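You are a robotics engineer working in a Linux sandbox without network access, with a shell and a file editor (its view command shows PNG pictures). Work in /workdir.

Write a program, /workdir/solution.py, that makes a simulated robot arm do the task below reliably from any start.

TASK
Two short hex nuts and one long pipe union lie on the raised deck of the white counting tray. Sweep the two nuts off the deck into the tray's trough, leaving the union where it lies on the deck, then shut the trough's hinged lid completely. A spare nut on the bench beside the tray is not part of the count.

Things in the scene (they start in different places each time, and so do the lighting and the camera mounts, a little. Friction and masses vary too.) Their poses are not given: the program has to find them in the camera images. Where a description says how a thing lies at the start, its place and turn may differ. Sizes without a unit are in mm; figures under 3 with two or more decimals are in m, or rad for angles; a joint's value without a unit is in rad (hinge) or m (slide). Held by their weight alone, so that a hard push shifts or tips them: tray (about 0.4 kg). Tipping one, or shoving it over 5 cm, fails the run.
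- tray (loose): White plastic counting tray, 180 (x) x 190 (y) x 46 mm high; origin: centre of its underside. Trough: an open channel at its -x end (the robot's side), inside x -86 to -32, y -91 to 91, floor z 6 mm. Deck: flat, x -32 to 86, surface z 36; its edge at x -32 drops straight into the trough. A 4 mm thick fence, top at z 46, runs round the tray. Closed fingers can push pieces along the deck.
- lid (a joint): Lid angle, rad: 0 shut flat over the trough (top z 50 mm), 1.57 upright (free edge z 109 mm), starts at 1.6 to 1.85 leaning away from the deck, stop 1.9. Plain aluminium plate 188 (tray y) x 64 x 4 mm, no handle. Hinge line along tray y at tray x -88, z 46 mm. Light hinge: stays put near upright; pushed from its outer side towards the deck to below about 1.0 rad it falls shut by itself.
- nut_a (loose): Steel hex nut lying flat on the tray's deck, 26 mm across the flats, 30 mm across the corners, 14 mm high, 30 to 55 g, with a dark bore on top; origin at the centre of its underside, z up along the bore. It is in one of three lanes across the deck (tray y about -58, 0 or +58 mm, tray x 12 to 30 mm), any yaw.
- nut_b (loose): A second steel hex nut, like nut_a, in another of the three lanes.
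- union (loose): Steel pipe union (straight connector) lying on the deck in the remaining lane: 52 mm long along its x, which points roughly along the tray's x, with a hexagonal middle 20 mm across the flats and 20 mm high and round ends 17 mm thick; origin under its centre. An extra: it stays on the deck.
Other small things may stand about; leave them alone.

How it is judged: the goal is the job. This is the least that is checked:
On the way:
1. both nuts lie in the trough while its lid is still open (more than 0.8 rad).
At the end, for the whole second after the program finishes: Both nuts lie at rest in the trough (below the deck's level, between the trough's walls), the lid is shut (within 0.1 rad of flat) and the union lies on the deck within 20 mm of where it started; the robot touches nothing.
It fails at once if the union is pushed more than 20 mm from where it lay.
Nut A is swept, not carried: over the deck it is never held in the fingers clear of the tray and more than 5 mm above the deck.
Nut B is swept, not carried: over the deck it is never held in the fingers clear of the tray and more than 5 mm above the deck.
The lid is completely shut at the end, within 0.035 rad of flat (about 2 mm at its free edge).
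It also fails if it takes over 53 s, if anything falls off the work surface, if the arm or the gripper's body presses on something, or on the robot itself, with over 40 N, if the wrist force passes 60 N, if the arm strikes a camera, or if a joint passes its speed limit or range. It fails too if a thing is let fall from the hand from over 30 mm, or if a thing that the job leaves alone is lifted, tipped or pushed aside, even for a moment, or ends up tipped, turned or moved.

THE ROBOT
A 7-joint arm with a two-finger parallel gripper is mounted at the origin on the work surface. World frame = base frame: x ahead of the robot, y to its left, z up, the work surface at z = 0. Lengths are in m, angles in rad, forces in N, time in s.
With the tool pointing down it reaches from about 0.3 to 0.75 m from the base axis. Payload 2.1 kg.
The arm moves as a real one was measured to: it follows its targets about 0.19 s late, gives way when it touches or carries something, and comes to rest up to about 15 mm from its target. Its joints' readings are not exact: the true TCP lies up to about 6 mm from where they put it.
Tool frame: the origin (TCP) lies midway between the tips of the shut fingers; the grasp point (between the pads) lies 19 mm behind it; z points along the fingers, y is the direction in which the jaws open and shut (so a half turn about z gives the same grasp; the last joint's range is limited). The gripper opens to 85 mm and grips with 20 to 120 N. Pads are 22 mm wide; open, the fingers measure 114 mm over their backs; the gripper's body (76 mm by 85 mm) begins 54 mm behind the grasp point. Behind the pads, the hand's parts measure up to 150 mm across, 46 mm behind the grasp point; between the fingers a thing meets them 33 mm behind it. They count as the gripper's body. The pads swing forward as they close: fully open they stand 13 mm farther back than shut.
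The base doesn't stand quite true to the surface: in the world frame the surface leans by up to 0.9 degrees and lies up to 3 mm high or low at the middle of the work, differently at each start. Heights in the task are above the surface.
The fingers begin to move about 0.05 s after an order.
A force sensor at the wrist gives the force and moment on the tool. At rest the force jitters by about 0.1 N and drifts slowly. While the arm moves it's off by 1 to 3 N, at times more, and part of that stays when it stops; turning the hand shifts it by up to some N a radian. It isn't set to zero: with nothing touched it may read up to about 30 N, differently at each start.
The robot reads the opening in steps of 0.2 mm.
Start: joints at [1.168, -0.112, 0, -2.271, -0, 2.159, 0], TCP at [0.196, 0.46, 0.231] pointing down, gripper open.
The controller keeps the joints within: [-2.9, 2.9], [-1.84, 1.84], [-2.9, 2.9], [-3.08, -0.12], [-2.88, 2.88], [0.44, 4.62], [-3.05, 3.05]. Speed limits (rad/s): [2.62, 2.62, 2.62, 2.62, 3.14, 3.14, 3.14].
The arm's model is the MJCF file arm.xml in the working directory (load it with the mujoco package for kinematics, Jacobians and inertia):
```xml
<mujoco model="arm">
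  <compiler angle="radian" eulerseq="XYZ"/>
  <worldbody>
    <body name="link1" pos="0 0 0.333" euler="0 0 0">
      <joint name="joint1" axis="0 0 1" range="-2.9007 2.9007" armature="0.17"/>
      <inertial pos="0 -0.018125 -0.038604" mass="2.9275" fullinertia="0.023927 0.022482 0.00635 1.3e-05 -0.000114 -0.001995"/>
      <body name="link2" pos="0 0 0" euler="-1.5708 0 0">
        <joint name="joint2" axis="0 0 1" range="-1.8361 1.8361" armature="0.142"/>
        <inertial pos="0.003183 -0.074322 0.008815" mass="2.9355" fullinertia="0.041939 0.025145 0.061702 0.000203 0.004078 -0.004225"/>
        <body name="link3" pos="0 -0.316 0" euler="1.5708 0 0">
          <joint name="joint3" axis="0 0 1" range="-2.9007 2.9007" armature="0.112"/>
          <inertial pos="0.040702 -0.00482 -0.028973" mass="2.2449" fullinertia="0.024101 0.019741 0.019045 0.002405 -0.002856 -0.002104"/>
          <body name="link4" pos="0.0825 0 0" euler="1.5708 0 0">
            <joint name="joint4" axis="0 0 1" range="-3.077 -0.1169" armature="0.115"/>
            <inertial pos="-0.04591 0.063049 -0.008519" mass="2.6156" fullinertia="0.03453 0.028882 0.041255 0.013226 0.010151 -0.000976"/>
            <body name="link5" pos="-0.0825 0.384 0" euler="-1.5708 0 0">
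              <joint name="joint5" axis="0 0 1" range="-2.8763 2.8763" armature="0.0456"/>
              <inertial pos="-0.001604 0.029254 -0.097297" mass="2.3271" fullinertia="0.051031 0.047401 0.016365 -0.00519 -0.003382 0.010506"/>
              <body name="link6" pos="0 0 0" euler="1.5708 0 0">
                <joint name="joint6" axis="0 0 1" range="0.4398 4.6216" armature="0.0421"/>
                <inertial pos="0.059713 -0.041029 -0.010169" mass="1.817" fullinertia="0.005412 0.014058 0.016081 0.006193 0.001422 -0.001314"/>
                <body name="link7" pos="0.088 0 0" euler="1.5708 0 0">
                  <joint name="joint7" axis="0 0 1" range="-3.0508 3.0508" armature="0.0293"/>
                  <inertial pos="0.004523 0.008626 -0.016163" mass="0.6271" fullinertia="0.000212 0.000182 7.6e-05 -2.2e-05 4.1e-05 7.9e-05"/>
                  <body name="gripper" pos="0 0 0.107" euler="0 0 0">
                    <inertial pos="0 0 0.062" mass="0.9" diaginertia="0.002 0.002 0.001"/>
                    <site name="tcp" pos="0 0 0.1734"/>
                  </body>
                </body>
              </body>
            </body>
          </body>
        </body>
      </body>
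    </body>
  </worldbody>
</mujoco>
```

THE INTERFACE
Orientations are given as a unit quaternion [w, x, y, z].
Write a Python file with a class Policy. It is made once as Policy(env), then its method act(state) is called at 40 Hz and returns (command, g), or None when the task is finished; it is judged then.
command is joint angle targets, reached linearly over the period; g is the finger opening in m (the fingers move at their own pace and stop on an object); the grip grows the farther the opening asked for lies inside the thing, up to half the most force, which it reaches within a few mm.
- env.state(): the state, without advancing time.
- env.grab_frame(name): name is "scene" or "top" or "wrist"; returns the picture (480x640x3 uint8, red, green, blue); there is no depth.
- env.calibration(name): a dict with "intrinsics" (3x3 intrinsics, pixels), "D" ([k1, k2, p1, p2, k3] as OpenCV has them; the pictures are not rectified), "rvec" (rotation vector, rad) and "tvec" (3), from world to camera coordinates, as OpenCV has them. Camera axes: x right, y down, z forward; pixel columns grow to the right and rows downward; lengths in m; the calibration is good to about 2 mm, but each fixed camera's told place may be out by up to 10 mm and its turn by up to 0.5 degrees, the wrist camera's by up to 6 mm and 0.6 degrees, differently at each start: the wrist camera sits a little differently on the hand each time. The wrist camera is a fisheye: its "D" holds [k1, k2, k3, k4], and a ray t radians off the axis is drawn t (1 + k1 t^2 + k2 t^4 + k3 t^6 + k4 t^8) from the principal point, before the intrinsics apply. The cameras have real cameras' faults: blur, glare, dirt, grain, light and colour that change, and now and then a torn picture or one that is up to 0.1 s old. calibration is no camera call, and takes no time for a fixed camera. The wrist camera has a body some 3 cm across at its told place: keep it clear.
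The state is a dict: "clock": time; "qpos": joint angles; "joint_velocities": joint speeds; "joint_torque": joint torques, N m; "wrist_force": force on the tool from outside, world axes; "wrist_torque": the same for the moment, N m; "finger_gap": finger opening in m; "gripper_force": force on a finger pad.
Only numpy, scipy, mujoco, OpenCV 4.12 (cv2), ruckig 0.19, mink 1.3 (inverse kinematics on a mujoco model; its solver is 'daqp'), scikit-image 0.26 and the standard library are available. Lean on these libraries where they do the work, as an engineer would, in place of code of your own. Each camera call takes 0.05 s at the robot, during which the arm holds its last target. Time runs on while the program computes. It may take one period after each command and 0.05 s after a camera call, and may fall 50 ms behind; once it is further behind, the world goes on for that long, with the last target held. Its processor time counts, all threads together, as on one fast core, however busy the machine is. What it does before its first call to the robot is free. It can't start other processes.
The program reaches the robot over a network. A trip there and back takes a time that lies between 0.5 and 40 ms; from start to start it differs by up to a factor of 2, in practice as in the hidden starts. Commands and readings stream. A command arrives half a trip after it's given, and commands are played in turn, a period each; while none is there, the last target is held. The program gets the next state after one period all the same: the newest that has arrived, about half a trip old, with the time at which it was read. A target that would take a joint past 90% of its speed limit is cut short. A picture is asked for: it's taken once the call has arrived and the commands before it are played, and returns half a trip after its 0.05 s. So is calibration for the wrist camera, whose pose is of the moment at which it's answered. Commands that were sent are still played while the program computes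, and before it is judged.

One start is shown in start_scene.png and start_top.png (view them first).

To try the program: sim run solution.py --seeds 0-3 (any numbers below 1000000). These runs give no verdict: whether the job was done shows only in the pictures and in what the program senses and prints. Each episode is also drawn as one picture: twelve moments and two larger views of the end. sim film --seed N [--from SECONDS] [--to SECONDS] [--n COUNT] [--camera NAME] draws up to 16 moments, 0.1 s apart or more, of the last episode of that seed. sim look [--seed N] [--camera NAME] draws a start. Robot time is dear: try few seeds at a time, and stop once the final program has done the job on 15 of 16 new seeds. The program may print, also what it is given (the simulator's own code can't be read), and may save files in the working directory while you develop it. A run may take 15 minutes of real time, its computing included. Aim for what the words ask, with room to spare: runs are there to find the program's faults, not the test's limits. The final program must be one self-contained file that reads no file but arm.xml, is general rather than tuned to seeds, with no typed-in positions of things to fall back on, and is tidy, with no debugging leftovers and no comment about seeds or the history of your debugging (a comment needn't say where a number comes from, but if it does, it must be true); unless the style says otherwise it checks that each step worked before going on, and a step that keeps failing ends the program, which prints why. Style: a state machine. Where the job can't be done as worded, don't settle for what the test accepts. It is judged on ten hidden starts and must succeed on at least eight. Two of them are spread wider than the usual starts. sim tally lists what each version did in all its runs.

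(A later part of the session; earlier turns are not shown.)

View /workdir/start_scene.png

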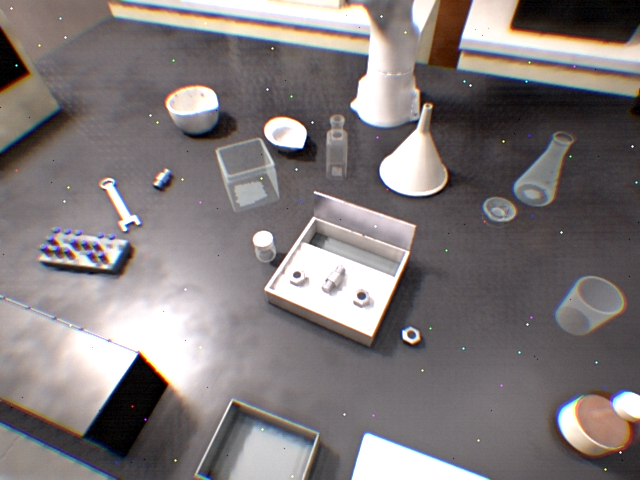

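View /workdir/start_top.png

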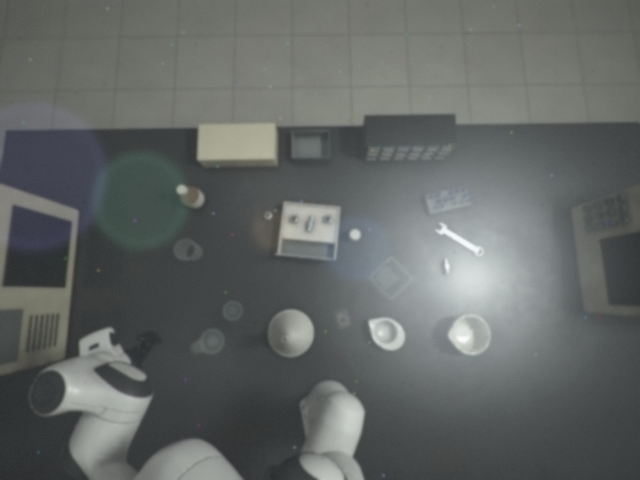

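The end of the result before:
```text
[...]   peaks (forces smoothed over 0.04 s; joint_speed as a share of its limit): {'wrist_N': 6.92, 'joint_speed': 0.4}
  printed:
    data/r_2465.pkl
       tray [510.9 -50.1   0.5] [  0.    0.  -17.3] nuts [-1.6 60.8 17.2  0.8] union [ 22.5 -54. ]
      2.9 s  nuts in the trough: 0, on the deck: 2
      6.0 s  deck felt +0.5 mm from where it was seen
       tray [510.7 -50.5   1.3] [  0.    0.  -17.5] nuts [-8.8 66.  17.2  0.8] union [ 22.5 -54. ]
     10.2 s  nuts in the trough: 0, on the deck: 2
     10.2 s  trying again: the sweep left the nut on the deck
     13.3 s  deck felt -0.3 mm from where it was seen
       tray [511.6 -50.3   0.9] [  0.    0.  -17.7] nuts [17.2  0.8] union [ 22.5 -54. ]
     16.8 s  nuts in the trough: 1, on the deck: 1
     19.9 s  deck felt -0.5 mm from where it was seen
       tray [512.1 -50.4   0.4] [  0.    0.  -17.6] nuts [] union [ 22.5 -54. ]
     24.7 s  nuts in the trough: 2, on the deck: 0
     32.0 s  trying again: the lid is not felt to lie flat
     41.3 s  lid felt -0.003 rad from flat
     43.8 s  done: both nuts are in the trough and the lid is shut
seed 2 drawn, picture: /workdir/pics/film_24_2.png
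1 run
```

```bash
cd /workdir; python -m pyflakes solution.py 2>/dev/null; awk 'length>120' solution.py; sim run solution.py --seeds 1000-1007
```

```text
seed 1000: ran (30.02 s, 1.28 s of it while the program computed)
  peaks (forces smoothed over 0.04 s; joint_speed as a share of its limit): {'wrist_N': 5.74, 'joint_speed': 0.44}
  printed:
      3.3 s  nuts in the trough: 0, on the deck: 2
      6.8 s  deck felt -3.9 mm from where it was seen
     10.3 s  nuts in the trough: 1, on the deck: 1
     13.4 s  deck felt +1.0 mm from where it was seen
     18.0 s  nuts in the trough: 2, on the deck: 0
     27.9 s  lid felt -0.013 rad from flat
     28.7 s  done: both nuts are in the trough and the lid is shut
seed 1001: ran (30.04 s, 0.72 s of it while the program computed)
  peaks (forces smoothed over 0.04 s; joint_speed as a share of its limit): {'wrist_N': 5.86, 'joint_speed': 0.49}
  printed:
      3.2 s  nuts in the trough: 0, on the deck: 2
      6.4 s  deck felt +0.0 mm from where it was seen
     10.0 s  nuts in the trough: 1, on the deck: 1
     13.1 s  deck felt -0.1 mm from where it was seen
     18.1 s  nuts in the trough: 2, on the deck: 0
     27.9 s  lid felt +0.000 rad from flat
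     28.7 s  done: both nuts are in the trough and the lid is shut
seed 1002: ran (30.93 s, 1.52 s of it while the program computed)
  peaks (forces smoothed over 0.04 s; joint_speed as a share of its limit): {'wrist_N': 6.04, 'joint_speed': 0.41}
  printed:
      3.8 s  nuts in the trough: 0, on the deck: 2
      7.5 s  deck felt -6.0 mm from where it was seen
     11.1 s  nuts in the trough: 1, on the deck: 1
     14.1 s  deck felt +1.5 mm from where it was seen
     19.0 s  nuts in the trough: 2, on the deck: 0
     28.8 s  lid felt -0.003 rad from flat
     29.6 s  done: both nuts are in the trough and the lid is shut
seed 1003: ran (32.33 s, 0.92 s of it while the program computed)
  peaks (forces smoothed over 0.04 s; joint_speed as a share of its limit): {'wrist_N': 5.31, 'joint_speed': 0.5}
  printed:
      3.0 s  nuts in the trough: 0, on the deck: 2
      6.5 s  deck felt +0.4 mm from where it was seen
     11.8 s  nuts in the trough: 1, on the deck: 1
     14.9 s  deck felt -0.7 mm from where it was seen
     20.4 s  nuts in the trough: 2, on the deck: 0
     30.2 s  lid felt -0.004 rad from flat
     31.0 s  done: both nuts are in the trough and the lid is shut
seed 1004: ran (31.67 s, 1.9 s of it while the program computed)
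  peaks (forces smoothed over 0.04 s; joint_speed as a share of its limit): {'wrist_N': 6.73, 'joint_speed': 0.41}
  printed:
      3.7 s  nuts in the trough: 0, on the deck: 2
      7.5 s  deck felt -5.6 mm from where it was seen
     11.0 s  nuts in the trough: 1, on the deck: 1
     14.1 s  deck felt +0.1 mm from where it was seen
     19.6 s  nuts in the trough: 2, on the deck: 0
     29.5 s  lid felt -0.008 rad from flat
     30.4 s  done: both nuts are in the trough and the lid is shut
seed 1005: ran (32.05 s, 1.73 s of it while the program computed)
  peaks (forces smoothed over 0.04 s; joint_speed as a share of its limit): {'wrist_N': 6.97, 'joint_speed': 0.48}
  printed:
      3.6 s  nuts in the trough: 0, on the deck: 2
      7.3 s  deck felt -4.9 mm from where it was seen
     12.1 s  nuts in the trough: 1, on the deck: 1
     15.3 s  deck felt -0.2 mm from where it was seen
     20.0 s  nuts in the trough: 2, on the deck: 0
     29.9 s  lid felt -0.002 rad from flat
     30.7 s  done: both nuts are in the trough and the lid is shut
seed 1006: ran (30.95 s, 1.9 s of it while the program computed)
  peaks (forces smoothed over 0.04 s; joint_speed as a share of its limit): {'wrist_N': 6.16, 'joint_speed': 0.49}
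  printed:
      3.7 s  nuts in the trough: 0, on the deck: 2
      7.2 s  deck felt -0.7 mm from where it was seen
     10.8 s  nuts in the trough: 1, on the deck: 1
     14.0 s  deck felt +0.6 mm from where it was seen
     18.8 s  nuts in the trough: 2, on the deck: 0
     28.8 s  lid felt -0.010 rad from flat
     29.6 s  done: both nuts are in the trough and the lid is shut
seed 1007: ran (38.15 s, 1.32 s of it while the program computed)
  peaks (forces smoothed over 0.04 s; joint_speed as a share of its limit): {'wrist_N': 6.49, 'joint_speed': 0.45}
  printed:
      3.4 s  nuts in the trough: 0, on the deck: 2
      6.7 s  deck felt -3.4 mm from where it was seen
     14.9 s  nuts in the trough: 1, on the deck: 1
     18.0 s  deck felt -0.3 mm from where it was seen
     26.3 s  nuts in the trough: 2, on the deck: 0
     36.0 s  lid felt -0.011 rad from flat
     36.8 s  done: both nuts are in the trough and the lid is shut
seed 1000 drawn, picture: /workdir/pics/film_32_1000.png
seed 1001 drawn, picture: /workdir/pics/film_32_1001.png
seed 1002 drawn, picture: /workdir/pics/film_32_1002.png
seed 1003 drawn, picture: /workdir/pics/film_32_1003.png
seed 1004 drawn, picture: /workdir/pics/film_32_1004.png
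seed 1005 drawn, picture: /workdir/pics/film_32_1005.png
seed 1006 drawn, picture: /workdir/pics/film_32_1006.png
seed 1007 drawn, picture: /workdir/pics/film_32_1007.png
8 run
```

```bash
cd /workdir; cat > dev/chk.py <<'E'
import sys,subprocess,cv2,numpy as np,glob
cols=[]
for a in sys.argv[1:]:
    s,t0,t1=a.split(':')
    f=subprocess.run(f'sim film --seed {s} --from {t0} --to {t1} --n 2 --camera wrist',shell=True,capture_output=True,text=True).stdout.split()[-1]
    p=cv2.imread(f); w=p.shape[1]//2 if p.shape[1]<1200 or p.shape[0]>300 else 300
    F=cv2.imread(sorted(glob.glob(f'pics/film_*_{s}.png'))[-1])
    r=lambda im: cv2.resize(im,(400,300),interpolation=cv2.INTER_CUBIC)
    cols.append(np.vstack([r(p[:,:w]),r(p[:,w:2*w]),r(F[675:,:600]),r(F[:225,:300]),r(F[450:675,900:])]))
cv2.imwrite('pics/m.png',np.hstack(cols[:4])); cv2.imwrite('pics/m2.png',np.hstack(cols[4:]))
E
python dev/chk.py 1000:3.3:18.0 1001:3.2:18.1 1002:3.8:19.0 1003:3.0:20.4 1004:3.7:19.6 1005:3.6:20.0 1006:3.7:18.8 1007:3.4:26.3
```

View /workdir/pics/m.png

View /workdir/pics/m2.png

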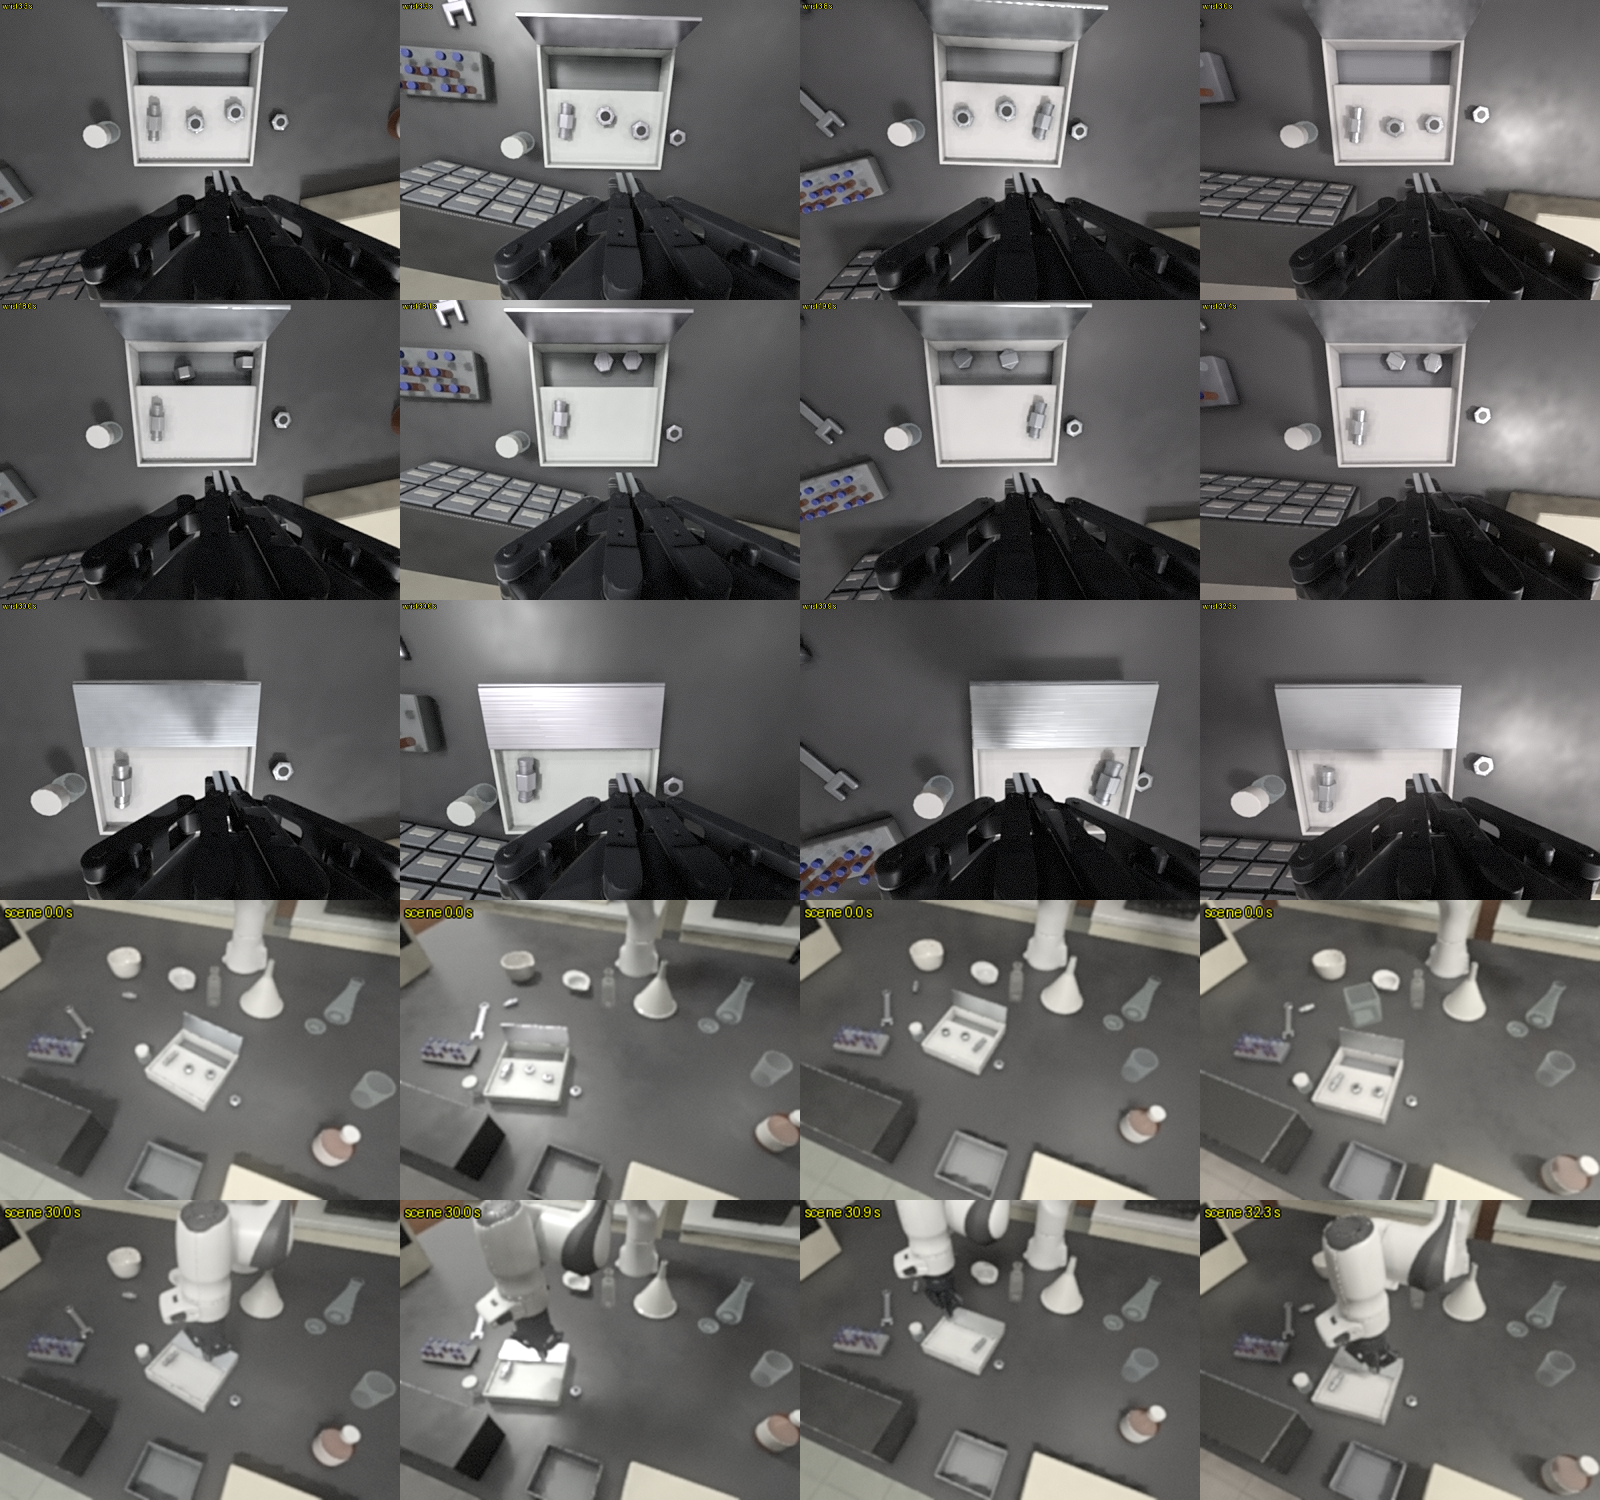

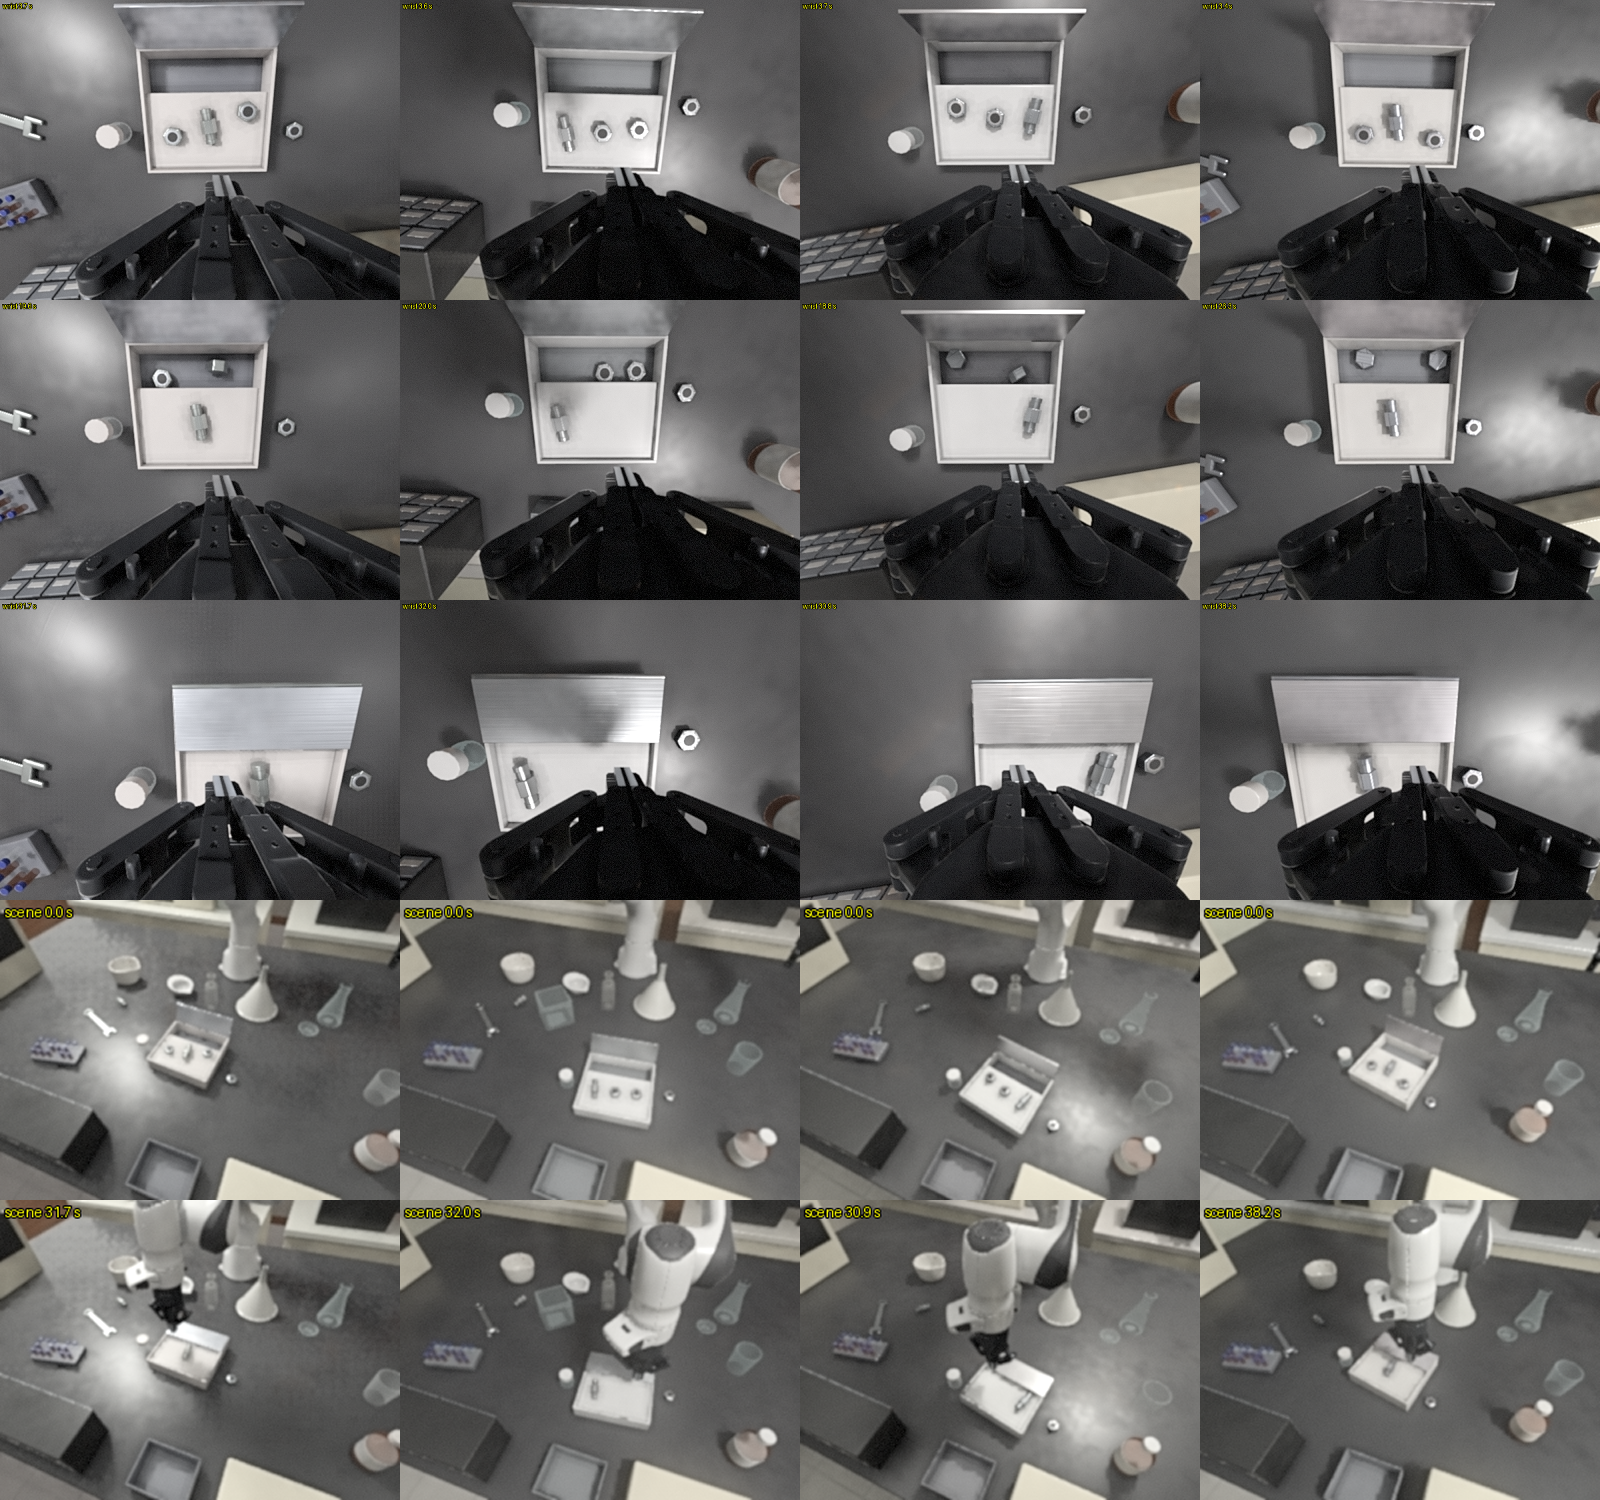

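```bash
cd /workdir; sim run solution.py --seeds 1008-1015 | tee data/b2.txt; args=$(python - <<'E'
import re
t=open('data/b2.txt').read()
for b in re.split(r'(?m)^seed (?=\d+: )',t)[1:]:
    s=b.split(':')[0]; ts=re.findall(r'([\d.]+) s  nuts in',b); print(f'{s}:{ts[0]}:{ts[-1]}')
E
); python dev/chk.py $args
```

View /workdir/pics/m.png

View /workdir/pics/m2.png

```text
seed 1008: ran (31.52 s, 1.48 s of it while the program computed)
  peaks (forces smoothed over 0.04 s; joint_speed as a share of its limit): {'wrist_N': 6.35, 'joint_speed': 0.45}
  printed:
      3.1 s  nuts in the trough: 0, on the deck: 2
      6.9 s  deck felt -6.5 mm from where it was seen
     11.8 s  nuts in the trough: 1, on the deck: 1
     14.8 s  deck felt +1.3 mm from where it was seen
     19.6 s  nuts in the trough: 2, on the deck: 0
     29.4 s  lid felt -0.015 rad from flat
     30.2 s  done: both nuts are in the trough and the lid is shut
seed 1009: ran (31.36 s, 1.8 s of it while the program computed)
  peaks (forces smoothed over 0.04 s; joint_speed as a share of its limit): {'wrist_N': 6.78, 'joint_speed': 0.43}
  printed:
      3.7 s  nuts in the trough: 0, on the deck: 2
      7.3 s  deck felt -0.6 mm from where it was seen
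     11.1 s  nuts in the trough: 1, on the deck: 1
     14.2 s  deck felt +0.7 mm from where it was seen
     19.3 s  nuts in the trough: 2, on the deck: 0
     29.2 s  lid felt -0.007 rad from flat
     30.0 s  done: both nuts are in the trough and the lid is shut
seed 1010: ran (32.95 s, 1.0 s of it while the program computed)
  peaks (forces smoothed over 0.04 s; joint_speed as a share of its limit): {'wrist_N': 6.87, 'joint_speed': 0.46}
  printed:
      3.1 s  nuts in the trough: 0, on the deck: 2
      6.1 s  deck felt +1.9 mm from where it was seen
      9.6 s  nuts in the trough: 1, on the deck: 1
     12.8 s  deck felt -1.1 mm from where it was seen
     21.1 s  nuts in the trough: 2, on the deck: 0
     30.8 s  lid felt -0.010 rad from flat
     31.6 s  done: both nuts are in the trough and the lid is shut
seed 1011: ran (34.83 s, 1.42 s of it while the program computed)
  peaks (forces smoothed over 0.04 s; joint_speed as a share of its limit): {'wrist_N': 7.17, 'joint_speed': 0.5}
  printed:
      3.5 s  nuts in the trough: 0, on the deck: 2
      7.1 s  deck felt -0.2 mm from where it was seen
     12.1 s  nuts in the trough: 1, on the deck: 1
     15.1 s  deck felt -1.4 mm from where it was seen
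     23.0 s  nuts in the trough: 2, on the deck: 0
     32.7 s  lid felt -0.006 rad from flat
     33.5 s  done: both nuts are in the trough and the lid is shut
seed 1012: ran (29.16 s, 0.92 s of it while the program computed)
  peaks (forces smoothed over 0.04 s; joint_speed as a share of its limit): {'wrist_N': 6.47, 'joint_speed': 0.42}
  printed:
      2.3 s  nuts in the trough: 0, on the deck: 2
      5.9 s  deck felt -3.0 mm from where it was seen
      9.4 s  nuts in the trough: 1, on the deck: 1
     12.6 s  deck felt +1.1 mm from where it was seen
     17.2 s  nuts in the trough: 2, on the deck: 0
     27.0 s  lid felt -0.003 rad from flat
     27.9 s  done: both nuts are in the trough and the lid is shut
seed 1013: ran (31.52 s, 1.04 s of it while the program computed)
  peaks (forces smoothed over 0.04 s; joint_speed as a share of its limit): {'wrist_N': 5.89, 'joint_speed': 0.44}
  printed:
      3.1 s  nuts in the trough: 0, on the deck: 2
      6.7 s  deck felt -3.1 mm from where it was seen
     11.2 s  nuts in the trough: 1, on the deck: 1
     14.3 s  deck felt -0.4 mm from where it was seen
     19.7 s  nuts in the trough: 2, on the deck: 0
     29.4 s  lid felt +0.001 rad from flat
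     30.2 s  done: both nuts are in the trough and the lid is shut
seed 1014: ran (30.7 s, 1.92 s of it while the program computed)
  peaks (forces smoothed over 0.04 s; joint_speed as a share of its limit): {'wrist_N': 6.07, 'joint_speed': 0.48}
  printed:
      3.7 s  nuts in the trough: 0, on the deck: 2
      7.3 s  deck felt -1.4 mm from where it was seen
     10.9 s  nuts in the trough: 1, on the deck: 1
     14.0 s  deck felt -0.5 mm from where it was seen
     18.9 s  nuts in the trough: 2, on the deck: 0
     28.6 s  lid felt -0.009 rad from flat
     29.4 s  done: both nuts are in the trough and the lid is shut
seed 1015: ran (30.38 s, 0.77 s of it while the program computed)
  peaks (forces smoothed over 0.04 s; joint_speed as a share of its limit): {'wrist_N': 7.26, 'joint_speed': 0.51}
  printed:
      3.0 s  nuts in the trough: 0, on the deck: 2
      6.4 s  deck felt -1.8 mm from where it was seen
      9.9 s  nuts in the trough: 1, on the deck: 1
     13.1 s  deck felt -0.6 mm from where it was seen
     18.5 s  nuts in the trough: 2, on the deck: 0
     28.2 s  lid felt -0.012 rad from flat
     29.1 s  done: both nuts are in the trough and the lid is shut
seed 1008 drawn, picture: /workdir/pics/film_40_1008.png
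seed 1009 drawn, picture: /workdir/pics/film_40_1009.png
seed 1010 drawn, picture: /workdir/pics/film_40_1010.png
seed 1011 drawn, picture: /workdir/pics/film_40_1011.png
seed 1012 drawn, picture: /workdir/pics/film_40_1012.png
seed 1013 drawn, picture: /workdir/pics/film_40_1013.png
seed 1014 drawn, picture: /workdir/pics/film_40_1014.png
seed 1015 drawn, picture: /workdir/pics/film_40_1015.png
8 run
```

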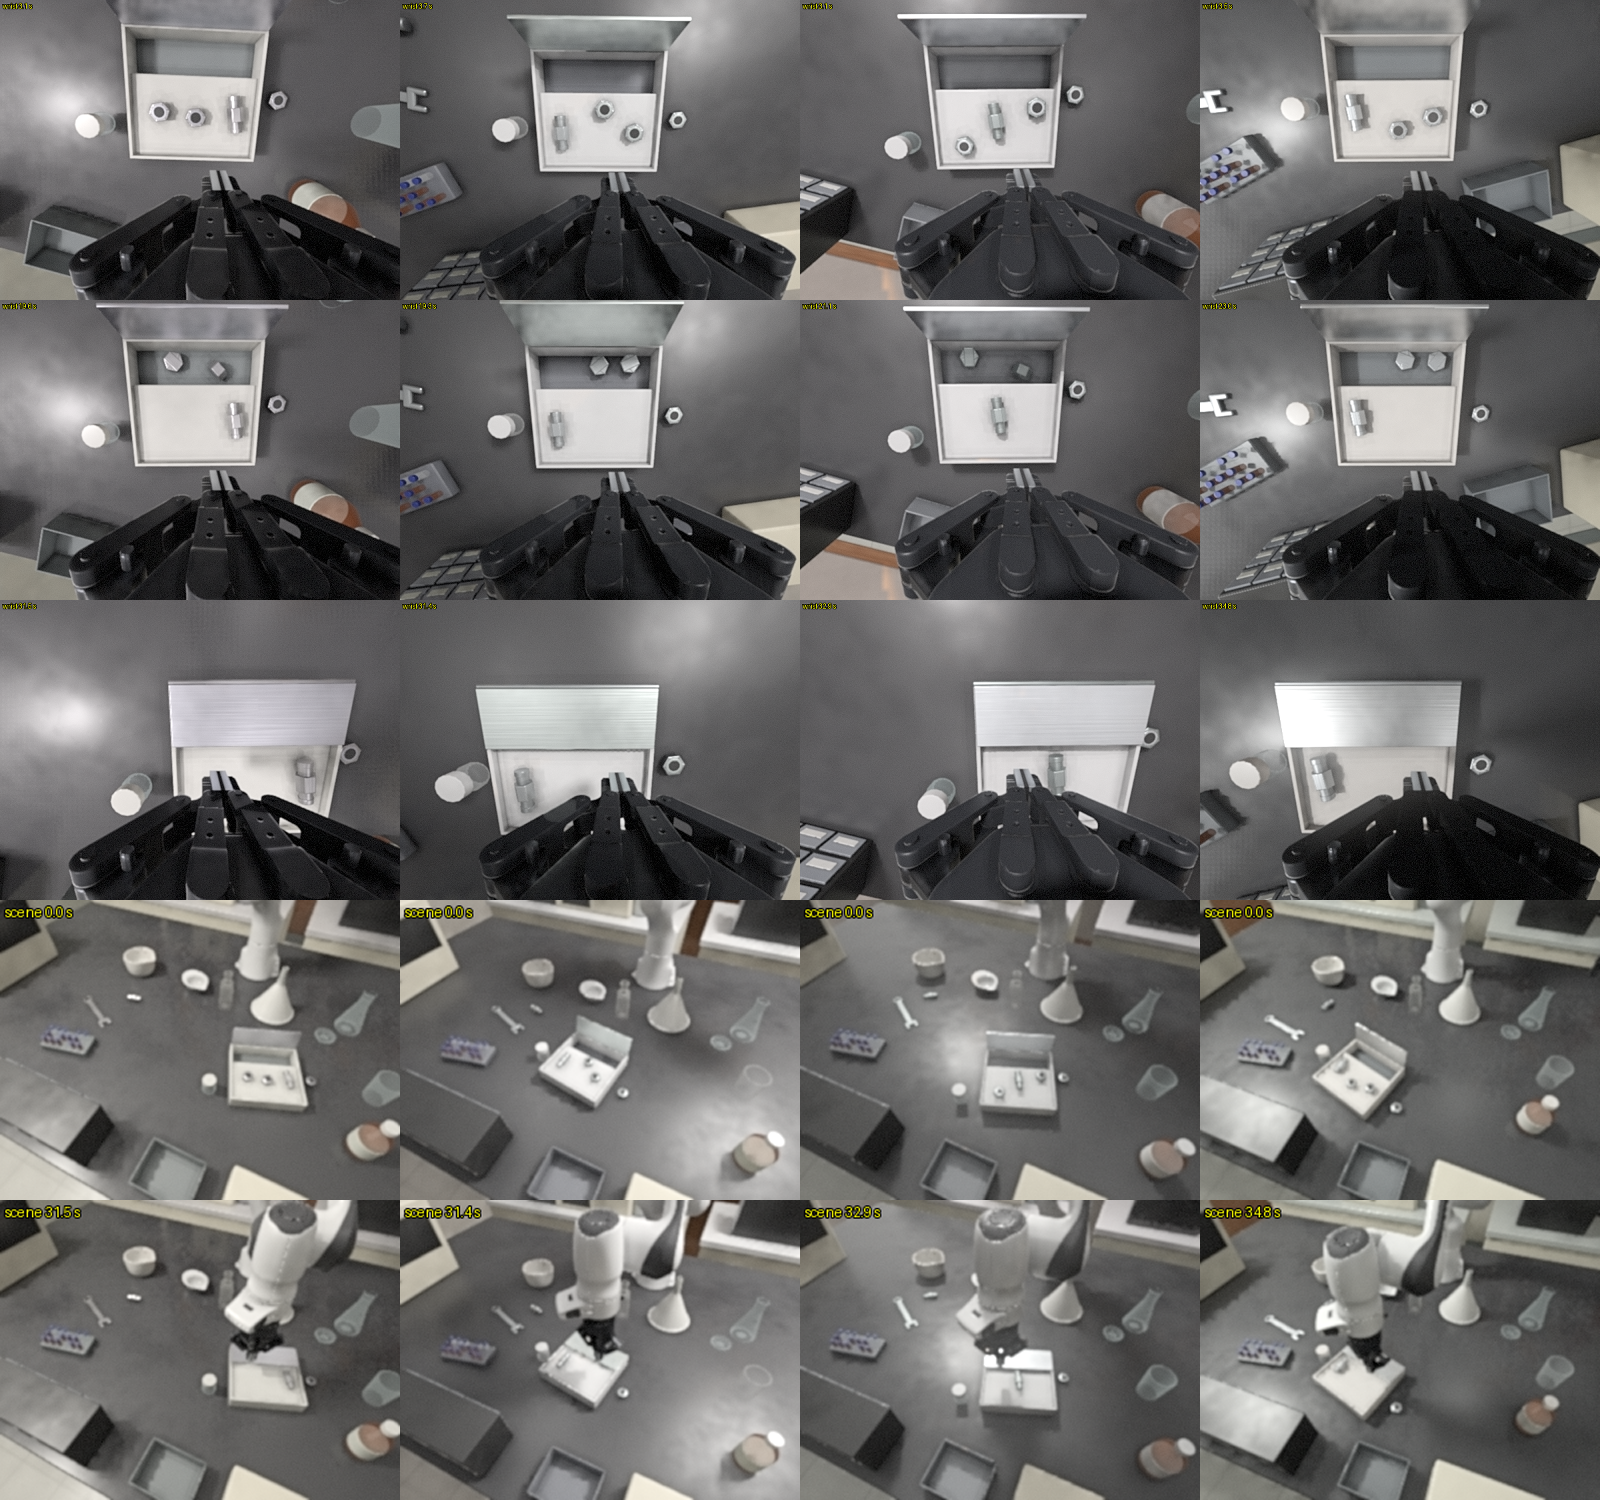

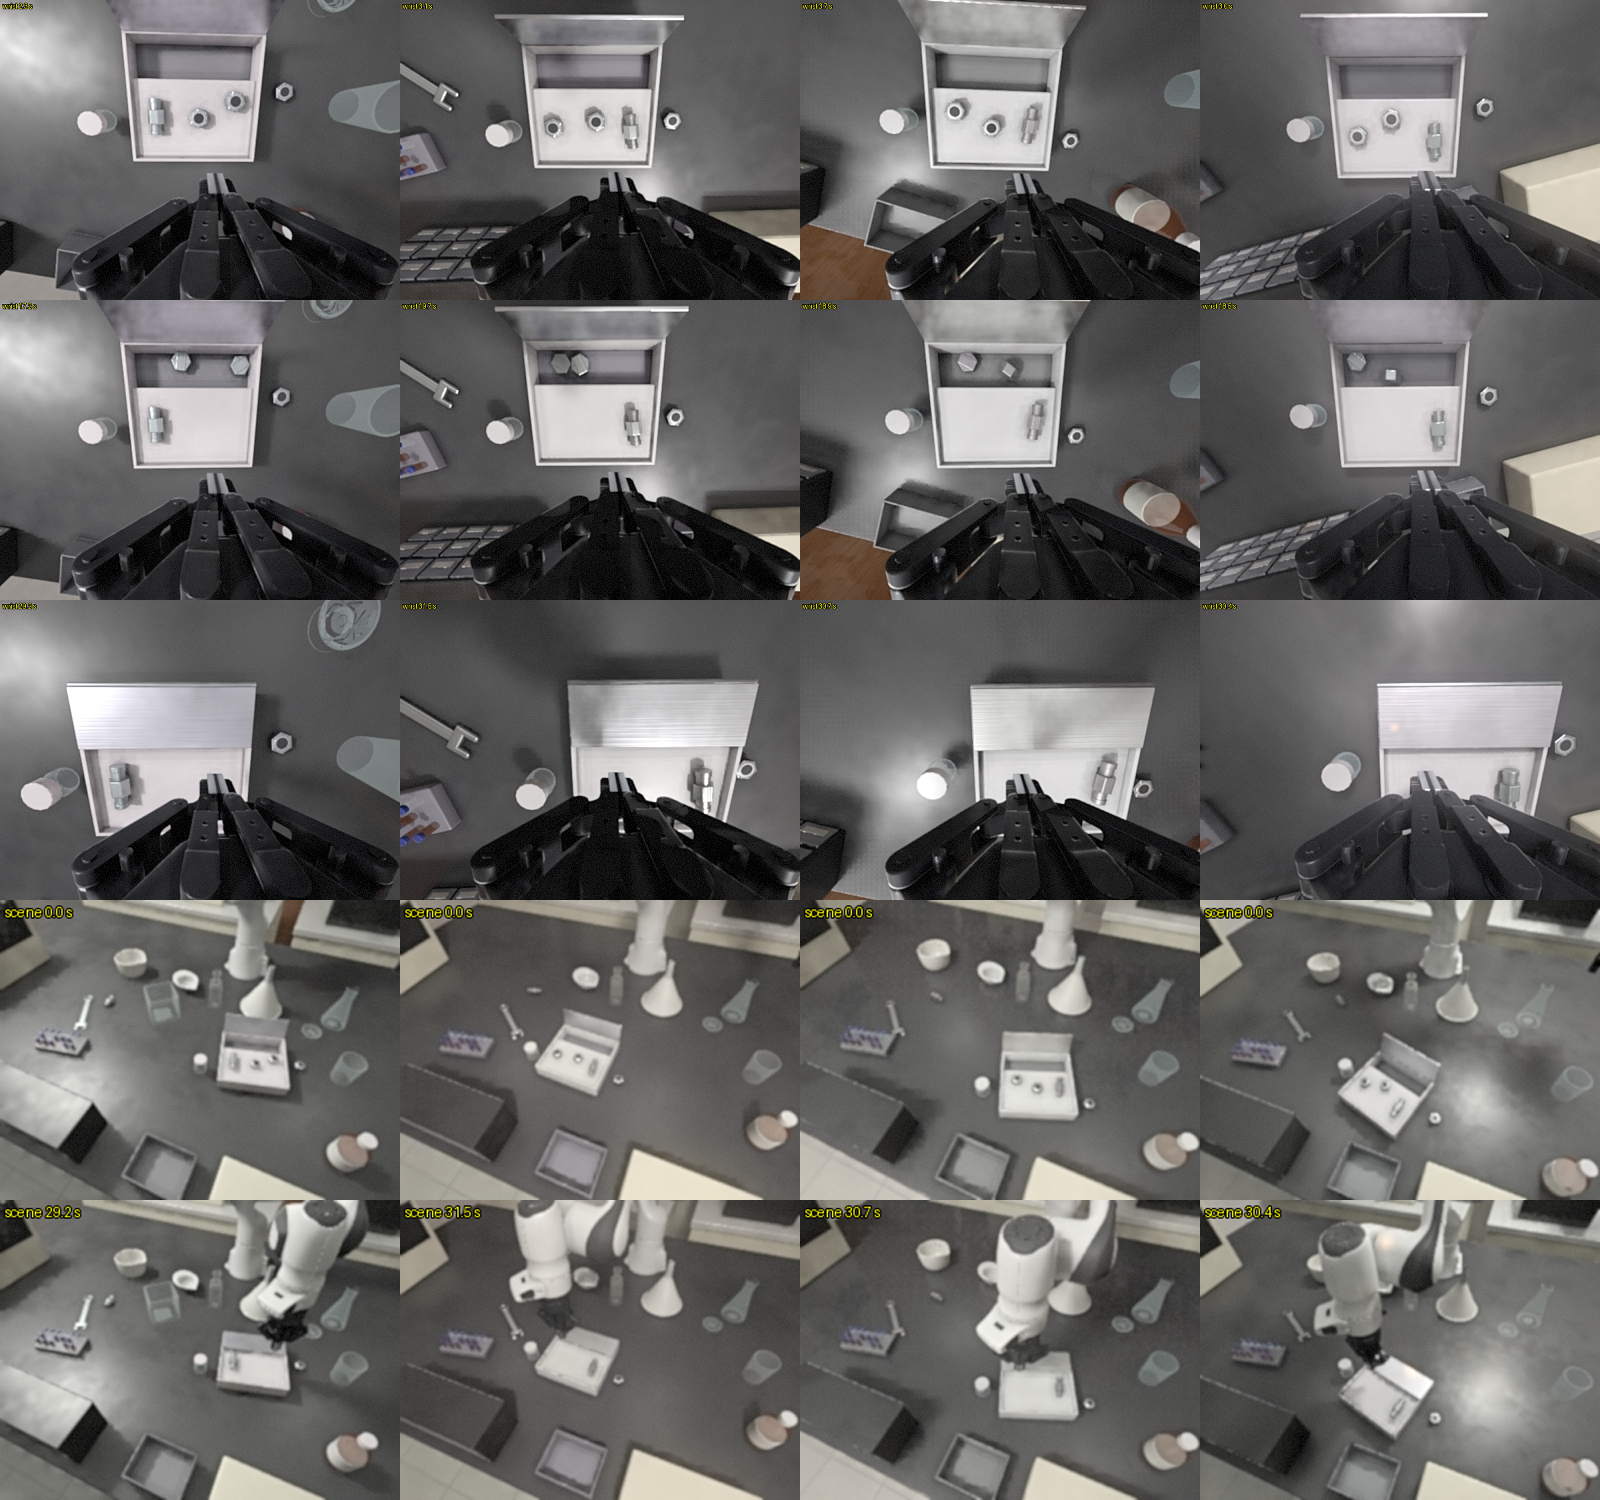

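```bash
cd /workdir; sim film --seed 1013 --from 17.5 --to 19.7 --n 4 --camera wrist; python - <<'E'
import cv2,numpy as np,time,glob
cv2.setNumThreads(1); P=np.random.rand(140000,1,3)+[0,0,1]; K=np.eye(3)
for m,D in ((cv2,np.zeros(5)),(cv2.fisheye,np.zeros(4))):
  for n in (1,70):
    t=time.process_time()
    for _ in range(5): [m.projectPoints(p,np.zeros(3),np.zeros(3),K,D) for p in np.array_split(P,n)]
    print(m.__name__,n,round((time.process_time()-t)/5,3))
import os; f=max(glob.glob('pics/part_*_1013.png'),key=os.path.getmtime); p=cv2.imread(f); print(p.shape); cv2.imwrite('pics/m.png',cv2.resize(p,None,fx=1.6,fy=1.6,interpolation=cv2.INTER_CUBIC))
E
sim tally; grep -n -i "seed\|debug\|open(" solution.py
```

View /workdir/pics/m.png

```text
picture: /workdir/pics/part_17_1013.png
cv2 1 0.711
cv2 70 0.058
cv2.fisheye 1 0.338
cv2.fisheye 70 0.024
(900, 1200, 3)
version 1, dev/p0.py: 1 runs, on seeds 0; peak wrist force 0 N, highest fall 0 mm, largest shift of a thing to be left alone 0 mm
version 2, dev/p1.py: 5 runs, on seeds 0-4; peak wrist force 1 N, highest fall 0 mm, largest shift of a thing to be left alone 0 mm
version 3, dev/dbg.py: 1 runs, on seeds 4; peak wrist force 12 N, highest fall 6 mm, largest shift of a thing to be left alone 2 mm
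version 4, dev/dbg.py: 4 runs, on seeds 0,21,33,56; peak wrist force 7 N, highest fall 7 mm, largest shift of a thing to be left alone 1 mm
version 5, dev/dbg.py: 4 runs, on seeds 21,34,42,49; peak wrist force 7 N, highest fall 6 mm, largest shift of a thing to be left alone 1 mm
version 6, dev/dbg.py: 3 runs, on seeds 34,42,49; peak wrist force 7 N, highest fall 8 mm, largest shift of a thing to be left alone 1 mm
version 7, dev/dbg.py: 3 runs, on seeds 6,19,48; peak wrist force 8 N, highest fall 8 mm, largest shift of a thing to be left alone 1 mm
version 8, dev/dbgf.py: 1 runs, on seeds 38; peak wrist force 6 N, highest fall 6 mm, largest shift of a thing to be left alone 2 mm
version 9, dev/dbgf.py: 1 runs, on seeds 2; peak wrist force 7 N, highest fall 7 mm, largest shift of a thing to be left alone 1 mm
version 10, dev/dbgf.py: 1 runs, on seeds 2; peak wrist force 7 N, highest fall 8 mm, largest shift of a thing to be left alone 2 mm
version 11, solution.py as it stands: 16 runs, on seeds 1000-1015; peak wrist force 7 N, highest fall 9 mm, largest shift of a thing to be left alone 2 mm
```

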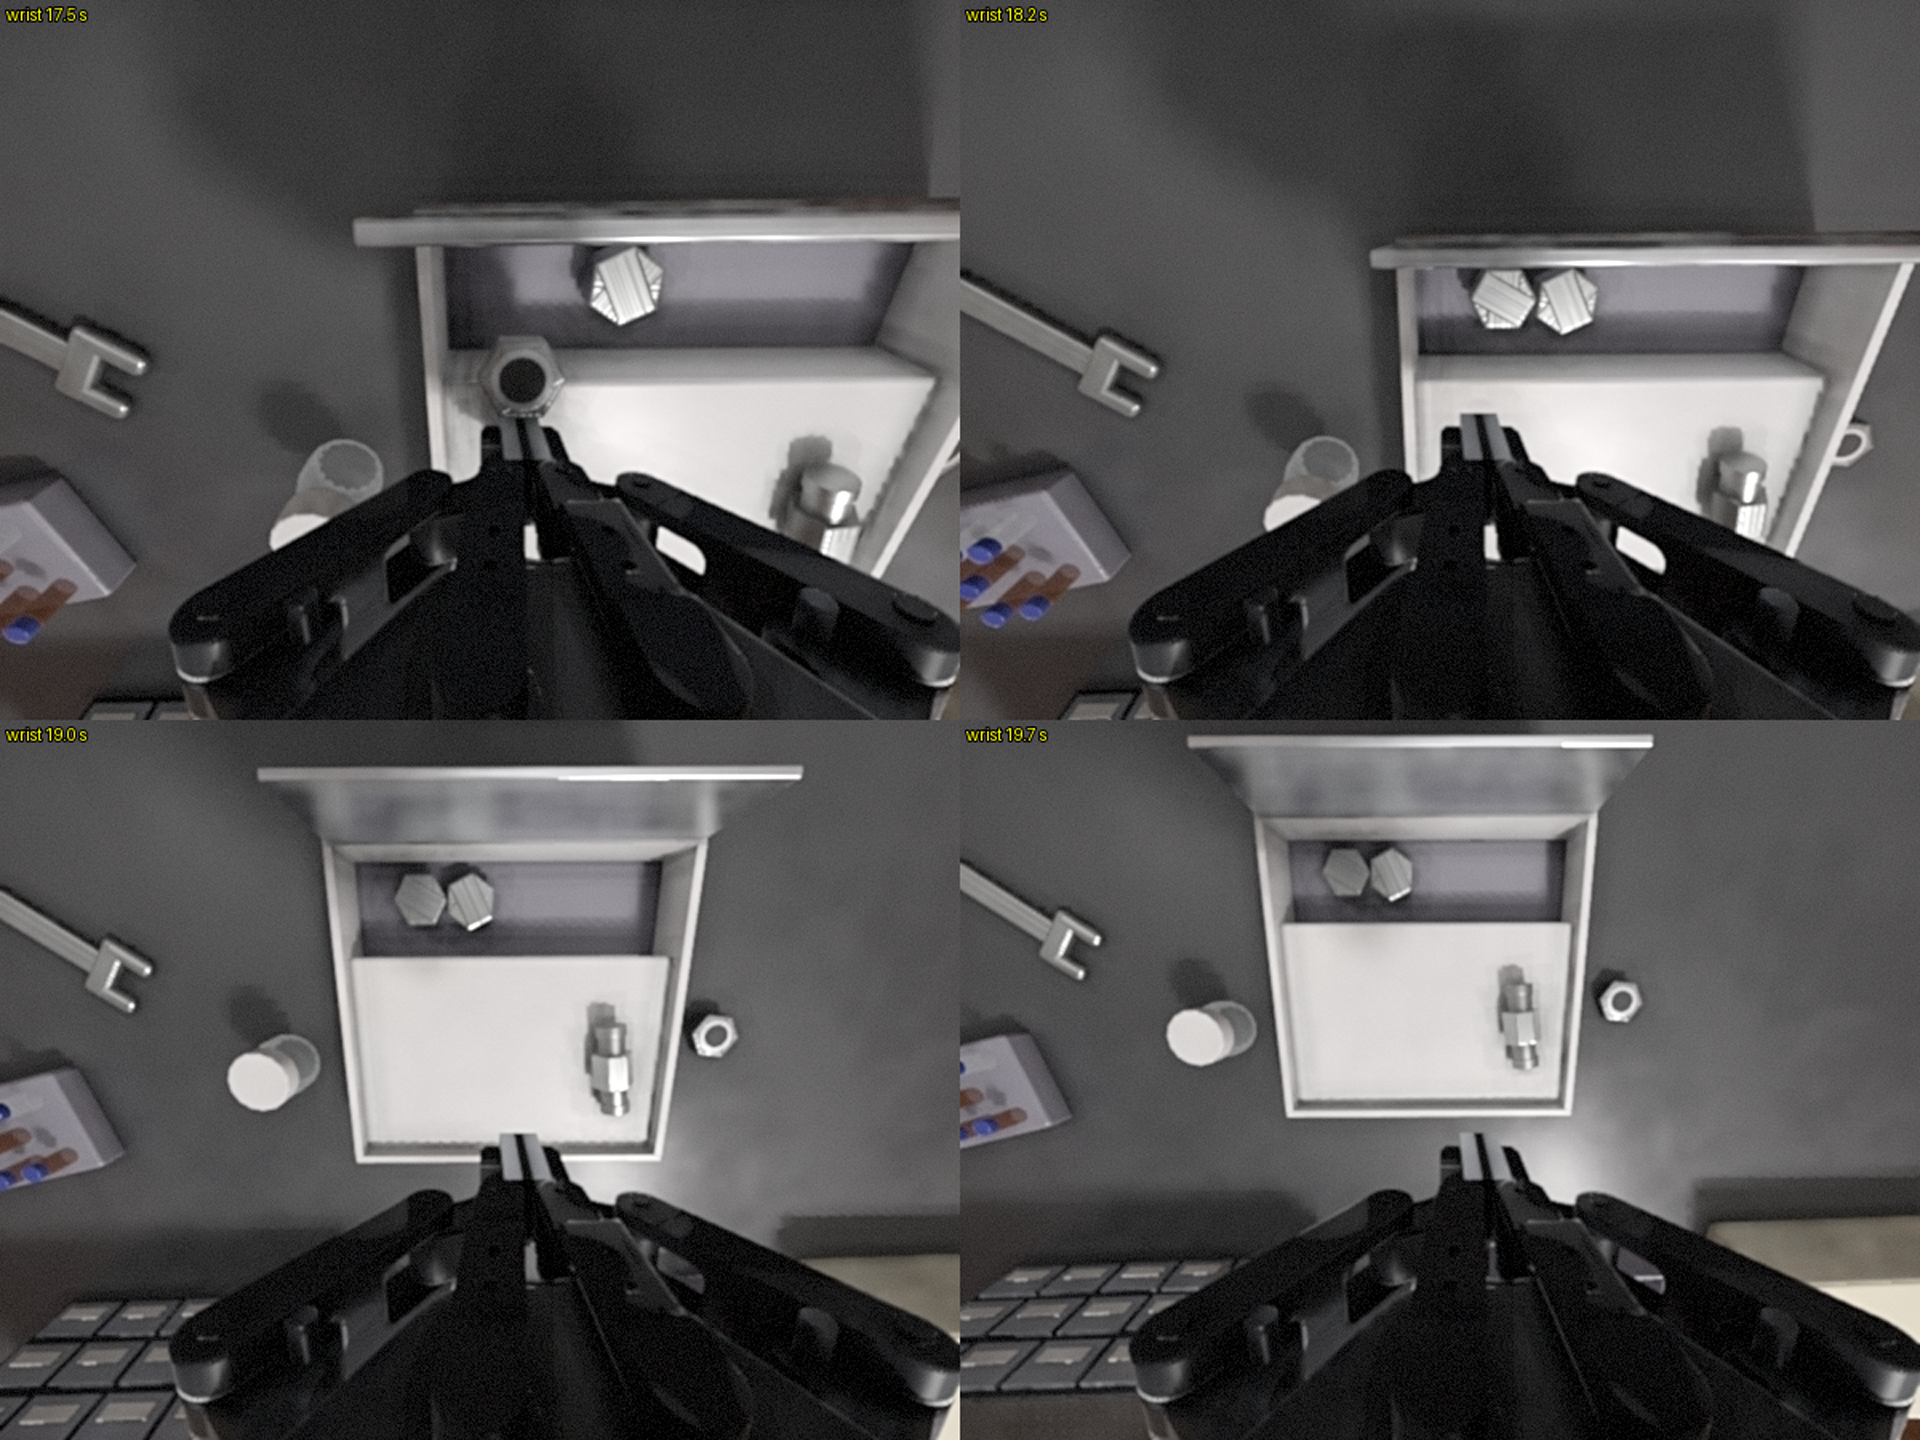

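```bash
cd /workdir; cat > dev/shift.py <<'E'
import sys; sys.path.insert(0,'.')
import pickle,cv2,numpy as np,glob, solution as S
np.set_printoptions(precision=1,suppress=True,linewidth=220)
a=S.Arm(); full=S.tray_outline
def lid_outline():
    p,n,e=full(); p=p.copy(); k=e==3; p[k,0]=.09; n=n.copy(); n[k]=[1,0,0]; s=e<2; p[s,0]=np.tile(np.linspace(-.018,.082,30),2); return p,n,e
S.tray_outline=lid_outline
for f in ['data/r_2465.pkl']+[f'data/old/r_{n}.pkl' for n in (264,4753,1553,1477,2890,1302,4201)]:
    D=pickle.load(open(f,'rb')); sh=[s for s in D['shots'] if s['cam']=='wrist' and abs(s['target'][4])<.01]; mount=sh[-1]['mount']; ref=None; print(f)
    for i,s in enumerate([sh[0],sh[-2],sh[-1]]):
        a.sense(s['st']); v=S.View(s['im'],s['c'],a.tool@mount,True)
        T=sh[-1]['tray']; F=S.fit_tray(v,T)
        if F is None: print('  nofit'); continue
        sp=S.find_nuts(v,F@S.pose(np.eye(3),[0,0,-.036]),(-.06,.09),(.11,.18),.6)
        g=S.plane_grid(np.arange(-.02,.075,.00025),np.arange(-.085,.085,.00025),.052); o=v.sample(F,g)
        if ref is None:
            u=S.find_union(v,F,S.find_nuts(v,F,(-.032,.075),(-.08,.08))); i0,j0=int((u[0]+.02)/.00025),int((u[1]+.085)/.00025); r0,c0=max(i0-80,0),max(j0-50,0); ref=o[r0:i0+80,c0:j0+50]; sp0=sp[0] if sp else np.nan; continue
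        _,sc,_,(j,k)=cv2.minMaxLoc(cv2.matchTemplate(o,ref,cv2.TM_CCOEFF_NORMED))
        print('  ',['','before lid','after lid'][i],'union on tray',np.array([k-r0,j-c0])*.25,round(sc,2),' spare nut rel. tray',(sp[0]-sp0)*1e3 if sp else None)
E
python dev/shift.py
```

```text
data/r_2465.pkl
  nofit
  nofit
  nofit
data/old/r_264.pkl
  nofit
  nofit
  nofit
data/old/r_4753.pkl
  nofit
  nofit
  nofit
data/old/r_1553.pkl
  nofit
  nofit
  nofit
data/old/r_1477.pkl
  nofit
  nofit
  nofit
data/old/r_2890.pkl
  nofit
  nofit
  nofit
data/old/r_1302.pkl
  nofit
  nofit
  nofit
data/old/r_4201.pkl
  nofit
  nofit
  nofit
```

```bash
cd /workdir; sed -i 's/p\[k,0\]=.09;/p[k,0]=.09; p[k,2]=.046;/' dev/shift.py; python dev/shift.py
```

```text
data/r_2465.pkl
   before lid union on tray [0. 0.] 0.95  spare nut rel. tray [-2.4 -0.4]
   after lid union on tray [0. 0.] 0.96  spare nut rel. tray [-4.4 -0.4]
data/old/r_264.pkl
   before lid union on tray [0. 0.] 0.97  spare nut rel. tray [-1.2  0.4]
   after lid union on tray [0. 0.] 0.91  spare nut rel. tray [-0.4  0.4]
data/old/r_4753.pkl
   before lid union on tray [0. 0.] 0.95  spare nut rel. tray [-1.2 -0.8]
   after lid union on tray [0.  0.2] 0.95  spare nut rel. tray [-1.6 -0.8]
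data/old/r_1553.pkl
   before lid union on tray [0. 0.] 0.98  spare nut rel. tray [-0.8  0.8]
   after lid union on tray [0.  0.2] 0.97  spare nut rel. tray [-0.4  0.4]
data/old/r_1477.pkl
   before lid union on tray [0. 0.] 0.92  spare nut rel. tray [-0.4 -0.4]
   after lid union on tray [0. 0.] 0.95  spare nut rel. tray [-0.4 -0.4]
data/old/r_2890.pkl
   before lid union on tray [0. 0.] 0.91  spare nut rel. tray [-0.8  0. ]
   after lid union on tray [0. 0.] 0.89  spare nut rel. tray [-1.6  0. ]
data/old/r_1302.pkl
   before lid union on tray [-0.2  0. ] 0.97  spare nut rel. tray [-0.8  0. ]
   after lid union on tray [ 0.  -0.2] 0.97  spare nut rel. tray [-0.8  0. ]
data/old/r_4201.pkl
   before lid union on tray [0. 0.] 0.95  spare nut rel. tray [0. 0.]
   after lid union on tray [0. 0.] 0.96  spare nut rel. tray [0.  0.4]
```

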